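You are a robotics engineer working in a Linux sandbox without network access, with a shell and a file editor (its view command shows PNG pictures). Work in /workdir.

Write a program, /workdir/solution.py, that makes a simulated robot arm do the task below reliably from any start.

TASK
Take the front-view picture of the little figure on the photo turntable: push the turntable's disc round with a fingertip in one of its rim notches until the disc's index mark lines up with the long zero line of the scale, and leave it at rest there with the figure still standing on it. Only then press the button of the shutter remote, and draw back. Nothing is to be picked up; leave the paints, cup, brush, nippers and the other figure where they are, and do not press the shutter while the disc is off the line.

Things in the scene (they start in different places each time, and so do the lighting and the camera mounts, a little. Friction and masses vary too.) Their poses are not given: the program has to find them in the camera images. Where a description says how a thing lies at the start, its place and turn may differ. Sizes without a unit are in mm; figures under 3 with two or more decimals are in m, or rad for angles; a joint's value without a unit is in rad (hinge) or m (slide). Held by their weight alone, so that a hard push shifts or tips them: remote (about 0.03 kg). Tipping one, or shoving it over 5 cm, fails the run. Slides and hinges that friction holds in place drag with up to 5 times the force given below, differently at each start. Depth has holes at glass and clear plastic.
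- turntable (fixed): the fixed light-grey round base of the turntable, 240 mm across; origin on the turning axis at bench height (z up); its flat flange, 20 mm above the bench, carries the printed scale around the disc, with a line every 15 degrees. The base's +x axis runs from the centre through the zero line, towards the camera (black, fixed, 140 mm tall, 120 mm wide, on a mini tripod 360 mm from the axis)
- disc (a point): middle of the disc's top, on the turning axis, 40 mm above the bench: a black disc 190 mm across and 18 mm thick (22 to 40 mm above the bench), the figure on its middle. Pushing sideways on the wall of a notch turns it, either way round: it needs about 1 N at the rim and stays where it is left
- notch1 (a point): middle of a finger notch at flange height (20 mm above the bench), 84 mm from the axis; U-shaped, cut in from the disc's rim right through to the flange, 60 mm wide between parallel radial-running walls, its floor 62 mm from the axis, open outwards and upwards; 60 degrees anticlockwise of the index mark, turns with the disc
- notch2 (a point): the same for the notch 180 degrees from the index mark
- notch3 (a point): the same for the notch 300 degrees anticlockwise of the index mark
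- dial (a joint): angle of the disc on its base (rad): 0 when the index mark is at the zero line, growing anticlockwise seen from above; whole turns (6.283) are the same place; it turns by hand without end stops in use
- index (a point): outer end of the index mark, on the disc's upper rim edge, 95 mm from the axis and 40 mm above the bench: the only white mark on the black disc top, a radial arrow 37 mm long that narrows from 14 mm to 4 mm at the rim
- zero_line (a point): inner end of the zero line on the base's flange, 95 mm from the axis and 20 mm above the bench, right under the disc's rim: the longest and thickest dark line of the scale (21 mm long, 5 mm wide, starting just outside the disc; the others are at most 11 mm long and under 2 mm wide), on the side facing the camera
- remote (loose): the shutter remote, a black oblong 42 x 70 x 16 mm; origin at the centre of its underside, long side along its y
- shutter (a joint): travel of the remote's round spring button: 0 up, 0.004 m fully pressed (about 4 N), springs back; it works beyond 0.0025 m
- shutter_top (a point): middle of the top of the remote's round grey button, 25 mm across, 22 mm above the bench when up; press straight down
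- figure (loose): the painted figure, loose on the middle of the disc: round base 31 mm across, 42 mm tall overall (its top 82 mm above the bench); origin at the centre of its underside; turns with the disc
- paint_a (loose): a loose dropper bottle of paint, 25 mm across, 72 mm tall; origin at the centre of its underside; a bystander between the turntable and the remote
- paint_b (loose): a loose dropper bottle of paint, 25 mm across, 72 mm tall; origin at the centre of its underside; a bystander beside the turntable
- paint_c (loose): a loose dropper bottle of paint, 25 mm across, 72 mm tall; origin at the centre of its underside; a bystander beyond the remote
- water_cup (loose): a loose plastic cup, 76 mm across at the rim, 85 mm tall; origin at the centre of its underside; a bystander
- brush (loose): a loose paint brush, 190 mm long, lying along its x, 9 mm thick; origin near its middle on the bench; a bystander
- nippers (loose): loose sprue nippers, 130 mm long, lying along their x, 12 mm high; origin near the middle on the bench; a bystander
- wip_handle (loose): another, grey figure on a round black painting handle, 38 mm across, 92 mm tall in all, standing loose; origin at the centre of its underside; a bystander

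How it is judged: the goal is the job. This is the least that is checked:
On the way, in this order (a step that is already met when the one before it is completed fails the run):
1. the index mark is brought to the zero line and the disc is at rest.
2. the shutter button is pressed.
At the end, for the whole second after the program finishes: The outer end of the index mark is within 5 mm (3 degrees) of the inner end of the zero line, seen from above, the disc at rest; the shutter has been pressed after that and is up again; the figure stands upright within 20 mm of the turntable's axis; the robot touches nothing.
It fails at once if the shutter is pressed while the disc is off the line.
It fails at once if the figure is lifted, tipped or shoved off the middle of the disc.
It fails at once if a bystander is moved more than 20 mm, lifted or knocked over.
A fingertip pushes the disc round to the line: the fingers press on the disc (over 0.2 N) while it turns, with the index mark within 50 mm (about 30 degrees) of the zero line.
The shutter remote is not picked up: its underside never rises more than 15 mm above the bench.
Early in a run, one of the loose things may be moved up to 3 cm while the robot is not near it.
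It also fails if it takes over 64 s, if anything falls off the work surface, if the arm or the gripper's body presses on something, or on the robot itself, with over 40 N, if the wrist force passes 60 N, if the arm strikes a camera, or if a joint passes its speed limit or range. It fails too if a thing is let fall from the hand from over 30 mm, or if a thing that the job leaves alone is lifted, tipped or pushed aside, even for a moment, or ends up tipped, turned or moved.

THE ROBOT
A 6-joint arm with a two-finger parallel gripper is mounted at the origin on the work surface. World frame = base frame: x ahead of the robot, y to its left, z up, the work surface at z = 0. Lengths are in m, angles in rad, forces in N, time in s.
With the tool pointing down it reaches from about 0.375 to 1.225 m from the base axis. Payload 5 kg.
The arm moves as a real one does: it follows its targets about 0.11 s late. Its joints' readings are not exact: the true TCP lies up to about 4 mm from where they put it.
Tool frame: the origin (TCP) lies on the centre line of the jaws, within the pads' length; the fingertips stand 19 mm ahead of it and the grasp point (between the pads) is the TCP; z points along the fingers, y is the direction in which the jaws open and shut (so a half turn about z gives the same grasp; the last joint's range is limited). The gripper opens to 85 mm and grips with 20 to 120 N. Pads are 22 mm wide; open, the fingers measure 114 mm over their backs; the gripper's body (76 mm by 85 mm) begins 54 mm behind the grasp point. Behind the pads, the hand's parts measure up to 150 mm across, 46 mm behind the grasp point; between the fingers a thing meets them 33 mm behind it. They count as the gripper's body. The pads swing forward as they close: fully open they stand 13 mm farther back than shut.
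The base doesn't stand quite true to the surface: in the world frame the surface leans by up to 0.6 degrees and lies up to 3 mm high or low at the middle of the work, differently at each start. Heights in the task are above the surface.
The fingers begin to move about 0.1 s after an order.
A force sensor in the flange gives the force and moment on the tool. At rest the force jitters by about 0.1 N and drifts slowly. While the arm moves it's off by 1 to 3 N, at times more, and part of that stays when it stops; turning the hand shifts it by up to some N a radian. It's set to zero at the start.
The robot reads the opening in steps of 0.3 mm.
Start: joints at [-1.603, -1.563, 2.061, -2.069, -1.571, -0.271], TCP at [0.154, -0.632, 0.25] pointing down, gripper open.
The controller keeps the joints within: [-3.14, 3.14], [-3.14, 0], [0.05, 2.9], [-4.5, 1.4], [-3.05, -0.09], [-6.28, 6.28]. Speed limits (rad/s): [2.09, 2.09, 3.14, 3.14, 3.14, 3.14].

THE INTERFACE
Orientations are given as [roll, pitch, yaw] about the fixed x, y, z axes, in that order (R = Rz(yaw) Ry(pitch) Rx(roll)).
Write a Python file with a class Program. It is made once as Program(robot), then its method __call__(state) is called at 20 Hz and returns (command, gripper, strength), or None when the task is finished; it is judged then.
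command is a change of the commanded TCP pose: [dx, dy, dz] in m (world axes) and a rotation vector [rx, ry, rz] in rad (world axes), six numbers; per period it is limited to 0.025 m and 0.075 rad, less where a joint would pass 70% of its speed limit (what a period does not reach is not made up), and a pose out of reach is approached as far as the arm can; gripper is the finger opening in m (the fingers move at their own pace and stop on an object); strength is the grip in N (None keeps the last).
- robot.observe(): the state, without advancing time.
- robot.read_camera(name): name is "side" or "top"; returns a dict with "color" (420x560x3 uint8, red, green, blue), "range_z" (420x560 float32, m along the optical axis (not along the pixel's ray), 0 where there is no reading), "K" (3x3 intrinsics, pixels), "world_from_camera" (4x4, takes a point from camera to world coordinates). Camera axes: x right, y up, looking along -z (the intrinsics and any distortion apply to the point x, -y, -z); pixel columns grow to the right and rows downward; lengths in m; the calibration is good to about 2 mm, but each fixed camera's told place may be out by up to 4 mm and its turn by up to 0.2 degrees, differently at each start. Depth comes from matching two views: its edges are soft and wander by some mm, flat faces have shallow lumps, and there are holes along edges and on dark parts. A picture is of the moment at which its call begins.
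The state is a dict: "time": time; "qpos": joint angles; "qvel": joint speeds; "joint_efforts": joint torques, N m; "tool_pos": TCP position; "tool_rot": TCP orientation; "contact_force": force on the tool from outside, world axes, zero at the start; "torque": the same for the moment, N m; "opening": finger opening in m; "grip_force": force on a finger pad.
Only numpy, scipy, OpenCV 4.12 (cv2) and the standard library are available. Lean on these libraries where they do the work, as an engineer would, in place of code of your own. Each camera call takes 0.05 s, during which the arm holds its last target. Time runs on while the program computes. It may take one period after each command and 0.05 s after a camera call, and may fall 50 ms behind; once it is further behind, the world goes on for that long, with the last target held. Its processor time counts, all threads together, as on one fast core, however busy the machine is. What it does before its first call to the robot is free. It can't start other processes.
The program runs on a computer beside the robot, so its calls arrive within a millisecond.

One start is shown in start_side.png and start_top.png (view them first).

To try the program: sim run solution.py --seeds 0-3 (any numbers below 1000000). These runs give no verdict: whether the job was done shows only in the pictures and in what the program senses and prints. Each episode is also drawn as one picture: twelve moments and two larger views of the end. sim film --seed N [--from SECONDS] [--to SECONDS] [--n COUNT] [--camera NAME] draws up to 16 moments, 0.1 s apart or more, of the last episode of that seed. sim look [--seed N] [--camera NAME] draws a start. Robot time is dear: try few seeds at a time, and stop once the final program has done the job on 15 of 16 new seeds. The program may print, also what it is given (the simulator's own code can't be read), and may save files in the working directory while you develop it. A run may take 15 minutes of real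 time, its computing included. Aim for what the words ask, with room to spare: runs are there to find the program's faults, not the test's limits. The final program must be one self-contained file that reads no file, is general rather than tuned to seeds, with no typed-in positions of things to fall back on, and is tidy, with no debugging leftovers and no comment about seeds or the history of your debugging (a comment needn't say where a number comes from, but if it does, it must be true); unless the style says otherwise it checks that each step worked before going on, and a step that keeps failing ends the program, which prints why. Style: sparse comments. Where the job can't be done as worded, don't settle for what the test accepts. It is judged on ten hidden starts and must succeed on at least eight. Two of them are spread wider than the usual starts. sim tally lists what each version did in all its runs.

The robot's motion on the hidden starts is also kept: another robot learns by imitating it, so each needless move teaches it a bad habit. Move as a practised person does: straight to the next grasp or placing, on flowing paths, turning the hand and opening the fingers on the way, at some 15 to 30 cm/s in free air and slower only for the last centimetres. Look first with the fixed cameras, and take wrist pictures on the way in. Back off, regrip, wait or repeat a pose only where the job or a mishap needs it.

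View /workdir/start_side.png

View /workdir/start_top.png

```bash
cd /workdir; ls -la; sim --help; sim run --help; sim look --help; sim film --help; nproc; python3 -c "import cv2,scipy,numpy;print(cv2.__version__)"
```

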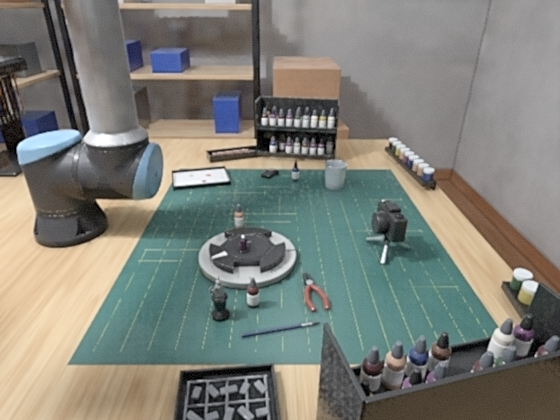

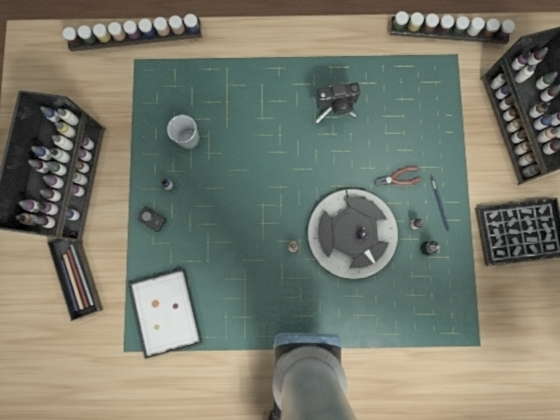

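```text
total 672
drwxr-xr-x  3 agent agent   4096 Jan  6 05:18 .
drwxr-xr-x 23 root  root    4096 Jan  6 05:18 ..
drwxr-xr-x  2 agent agent   4096 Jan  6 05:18 pics
-rw-r--r--  1 agent agent 352978 Jan  1  1970 start_side.png
-rw-r--r--  1 agent agent 317560 Jan  1  1970 start_top.png
usage: sim [-h] {run,look,film,tally} ...

positional arguments:
  {run,look,film,tally}

options:
  -h, --help            show this help message and exit
usage: sim run [-h] [--seeds SEEDS] [--film] program

positional arguments:
  program

options:
  -h, --help     show this help message and exit
  --seeds SEEDS
  --film
usage: sim look [-h] [--seed SEED] [--camera CAMERA]

options:
  -h, --help       show this help message and exit
  --seed SEED
  --camera CAMERA
usage: sim film [-h] [--seed SEED] [--from START] [--to STOP] [--n N]
                [--camera CAMERA]

options:
  -h, --help       show this help message and exit
  --seed SEED
  --from START
  --to STOP
  --n N
  --camera CAMERA
4
4.12.0
```

```bash
cd /workdir; mkdir -p data; cat > cap.py <<'E'
import numpy as np, pickle, time, os
class Program:
    def __init__(s, robot): s.r=robot
    def __call__(s, st):
        d={'st':st}
        for n in ('top','side'):
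            d[n]=[s.r.read_camera(n) for _ in range(3)]
        k=len(os.listdir('data'))
        fn='data/c_%d.pkl'%int(time.time()*1000)
        pickle.dump(d,open(fn,'wb'))
        print(fn, d['top'][0]['world_from_camera'][:3,3])
        return None
E
time sim run cap.py --seeds 0-7; ls data pics
```

```text
seed 0: ran (1.6 s)
  peaks (forces smoothed over 0.04 s; joint_speed as a share of its limit): {'wrist_N': 0.03, 'joint_speed': 0.0}
  printed:
    data/c_1799212750371.pkl [0.37264561 0.03845161 1.18218392]
seed 1: ran (1.6 s)
  peaks (forces smoothed over 0.04 s; joint_speed as a share of its limit): {'wrist_N': 0.03, 'joint_speed': 0.0}
  printed:
    data/c_1799212750761.pkl [0.36737439 0.05550886 1.2037276 ]
seed 2: ran (1.6 s)
  peaks (forces smoothed over 0.04 s; joint_speed as a share of its limit): {'wrist_N': 0.03, 'joint_speed': 0.0}
  printed:
    data/c_1799212750483.pkl [0.36496562 0.06440202 1.20442156]
seed 3: ran (1.6 s)
  peaks (forces smoothed over 0.04 s; joint_speed as a share of its limit): {'wrist_N': 0.03, 'joint_speed': 0.0}
  printed:
    data/c_1799212750468.pkl [0.36839365 0.05237132 1.20235456]
seed 4: ran (1.6 s)
  peaks (forces smoothed over 0.04 s; joint_speed as a share of its limit): {'wrist_N': 0.03, 'joint_speed': 0.0}
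  printed:
    data/c_1799212754601.pkl [0.36515983 0.04416972 1.21064596]
seed 5: ran (1.6 s)
  peaks (forces smoothed over 0.04 s; joint_speed as a share of its limit): {'wrist_N': 0.02, 'joint_speed': 0.0}
  printed:
    data/c_1799212754596.pkl [0.36654484 0.05709294 1.1927773 ]
seed 6: ran (1.6 s)
  peaks (forces smoothed over 0.04 s; joint_speed as a share of its limit): {'wrist_N': 0.03, 'joint_speed': 0.0}
  printed:
    data/c_1799212754588.pkl [0.40290243 0.03876687 1.19807113]
seed 7: ran (1.6 s)
  peaks (forces smoothed over 0.04 s; joint_speed as a share of its limit): {'wrist_N': 0.03, 'joint_speed': 0.0}
  printed:
    data/c_1799212755113.pkl [0.34915259 0.03684888 1.18600508]
8 run
data:
c_1799212750371.pkl
c_1799212750468.pkl
c_1799212750483.pkl
c_1799212750761.pkl
c_1799212754588.pkl
c_1799212754596.pkl
c_1799212754601.pkl
c_1799212755113.pkl

pics:

real	0m9.006s
user	0m0.014s
sys	0m0.011s
```

```bash
cd /workdir; cd data; mv c_*750371.pkl s0.pkl; mv c_*750761.pkl s1.pkl; mv c_*750483.pkl s2.pkl; mv c_*750468.pkl s3.pkl; mv c_*754601.pkl s4.pkl; mv c_*754596.pkl s5.pkl; mv c_*754588.pkl s6.pkl; mv c_*755113.pkl s7.pkl; cd ..
cat > v.py <<'E'
import pickle,cv2,numpy as np
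np.set_printoptions(precision=4,suppress=True)
D=[pickle.load(open(f'data/s{i}.pkl','rb')) for i in range(8)]
print(D[0]['st'])
for n in('top','side'):
    c=D[0][n][0];print({k:v for k,v in c.items() if k not in('color','range_z')})
    ims=[d[n][0]['color'][...,::-1] for d in D]
    cv2.imwrite(f'm_{n}.png',np.vstack([np.hstack(ims[i:i+3]+[ims[0]*0]*(3-len(ims[i:i+3]))) for i in (0,3,6)]))
    print(np.std(D[0][n][0]['color'].astype(float)-D[0][n][1]['color']), np.median(abs(D[0][n][0]['range_z']-D[0][n][1]['range_z'])))
E
python3 v.py
```

View /workdir/m_top.png

View /workdir/m_side.png

```text
{'time': 0.0, 'qpos': array([-1.603 , -1.5633,  2.0612, -2.0688, -1.5708, -0.271 ]), 'qvel': array([ 0.0002, -0.0001, -0.0009, -0.0003, -0.0006,  0.0002]), 'joint_efforts': array([ -0.1563, -41.7548, -41.5772,  -4.1442,  -0.0068,   0.0022]), 'tool_pos': array([ 0.1537, -0.6316,  0.2503]), 'tool_rot': array([ 3.1416, -0.0001, -1.332 ]), 'contact_force': array([0., 0., 0.]), 'torque': array([-0.    , -0.0004,  0.0003]), 'grip_force': 0.0, 'opening': 0.085408}
{'K': array([[444.6548,   0.    , 286.0171],
       [  0.    , 444.6548, 208.2076],
       [  0.    ,   0.    ,   1.    ]]), 'world_from_camera': array([[-0.0059,  0.9848, -0.1734,  0.3726],
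       [-1.    , -0.0064, -0.0025,  0.0385],
       [-0.0036,  0.1734,  0.9848,  1.1822],
       [ 0.    ,  0.    ,  0.    ,  1.    ]])}
2.16082785896056 0.0025810003
{'K': array([[397.4494,   0.    , 277.7178],
       [  0.    , 397.4494, 208.8214],
       [  0.    ,   0.    ,   1.    ]]), 'world_from_camera': array([[ 0.9998, -0.0161,  0.0107,  0.5866],
       [ 0.0166,  0.4277, -0.9038, -0.987 ],
       [ 0.01  ,  0.9038,  0.4279,  0.5469],
       [ 0.    ,  0.    ,  0.    ,  1.    ]])}
3.5193797244850806 0.0030813813
```

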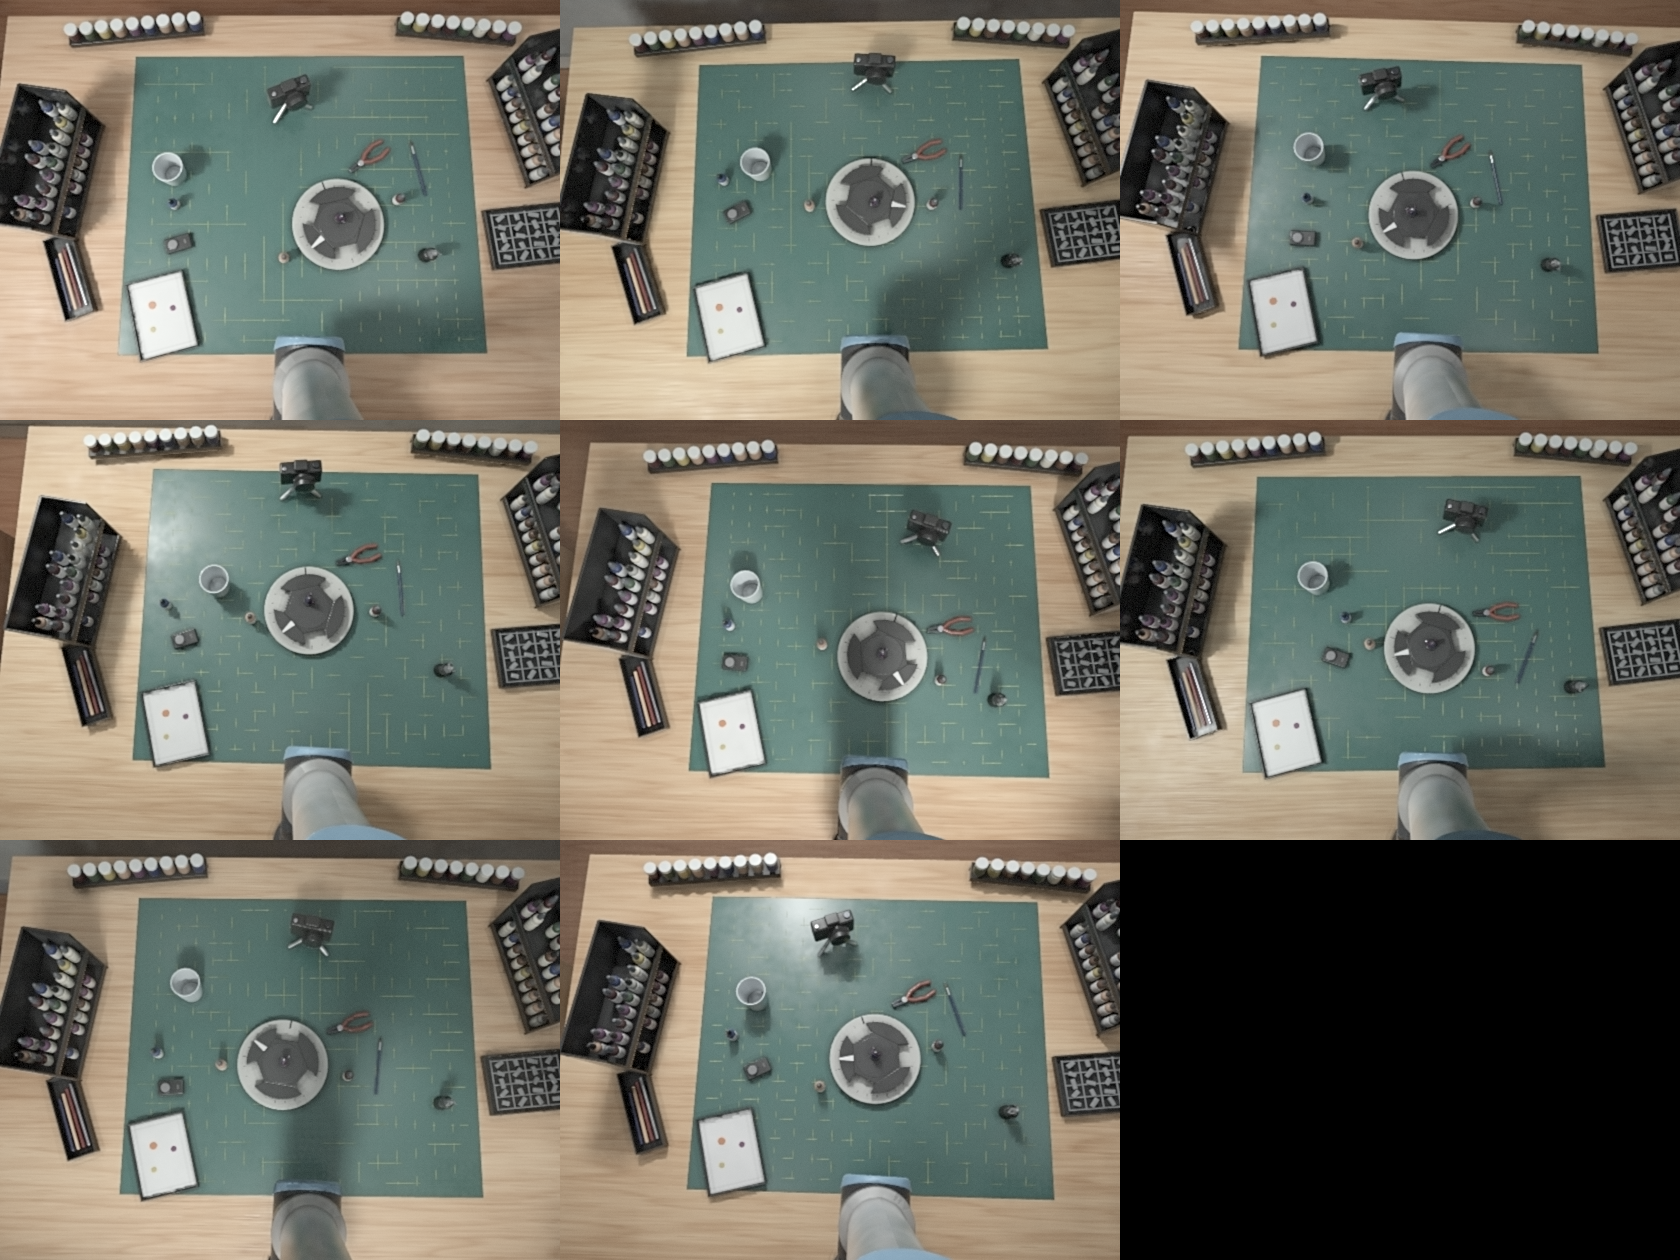

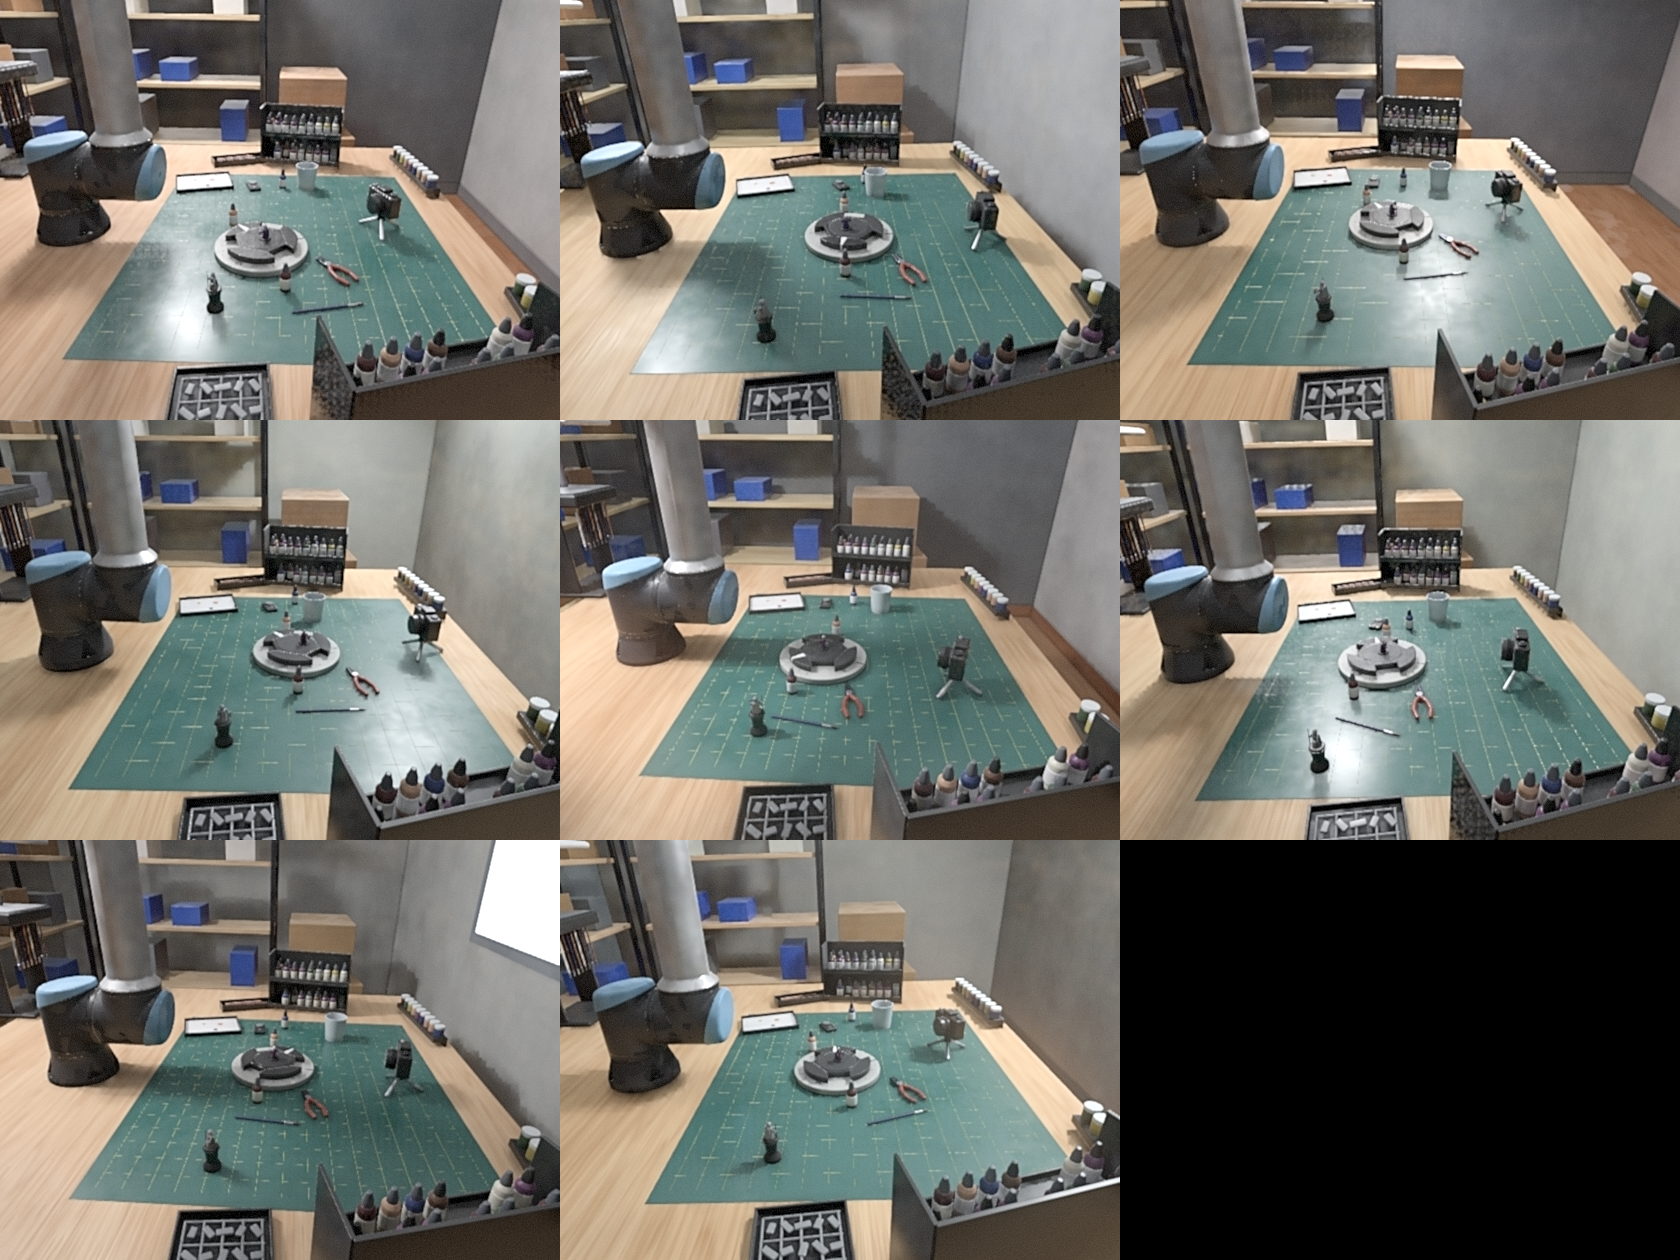

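```bash
cd /workdir; cat > v2.py <<'E'
import pickle,cv2,numpy as np
np.set_printoptions(precision=4,suppress=True)
D=[pickle.load(open(f'data/s{i}.pkl','rb')) for i in range(8)]
def cloud(c):
    K=c['K'];z=c['range_z'];v,u=np.mgrid[:420,:560]
    p=np.stack([(u-K[0,2])/K[0,0]*z,-(v-K[1,2])/K[1,1]*z,-z],-1)
    T=c['world_from_camera'];return p@T[:3,:3].T+T[:3,3]
tt=[(338,224),(311,201),(294,215),(309,190),(322,236),(310,228),(283,224),(315,219)]
rm=[(179,243),(177,211),(184,238),(185,219),(175,242),(216,237),(171,246),(198,229)]
rows=[];rows2=[]
for d,t,r in zip(D,tt,rm):
    c=d['top'][0];P=cloud(c);h=np.clip((P[...,2]+.01)/.07*255,0,255).astype(np.uint8);h=cv2.applyColorMap(h,cv2.COLORMAP_JET);h[c['range_z']==0]=0
    col=c['color'][...,::-1]
    cr=lambda im,p,s:cv2.resize(im[p[1]-s:p[1]+s,p[0]-s:p[0]+s],(400,400),interpolation=cv2.INTER_NEAREST if im is h else cv2.INTER_CUBIC)
    rows.append(np.vstack([cr(col,t,55),cr(h,t,55),cr(col,r,25),cr(h,r,25)]))
    print(P[t[1],t[0]],P[r[1],r[0]])
cv2.imwrite('a.png',np.hstack(rows[:4]));cv2.imwrite('b.png',np.hstack(rows[4:]))
o=[]
for n in('top','side'):
    c=D[0][n][0];P=cloud(c);h=np.clip((P[...,2]+.015)/.05*255,0,255).astype(np.uint8);h=cv2.applyColorMap(h,cv2.COLORMAP_JET);h[c['range_z']==0]=0;o.append(h)
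cv2.imwrite('c.png',cv2.resize(np.hstack(o),None,fx=1.5,fy=1.5))
E
python3 v2.py
```

View /workdir/a.png

View /workdir/b.png

View /workdir/c.png

```text
[ 0.5307 -0.0925  0.0447] [0.4864 0.322  0.0215]
[ 0.5877 -0.0119  0.0554] [0.5752 0.3499 0.0156]
[0.557  0.0215 0.0457] [0.4941 0.3134 0.0175]
[0.605  0.0086 0.0339] [0.5225 0.3423 0.0109]
[ 0.5003 -0.0343  0.0609] [0.4844 0.3587 0.0187]
[ 0.5098 -0.0164  0.0474] [0.4922 0.2302 0.0248]
[0.5344 0.0475 0.0575] [0.4764 0.3423 0.0238]
[ 0.5422 -0.0106  0.0429] [0.5121 0.2998 0.0145]
```

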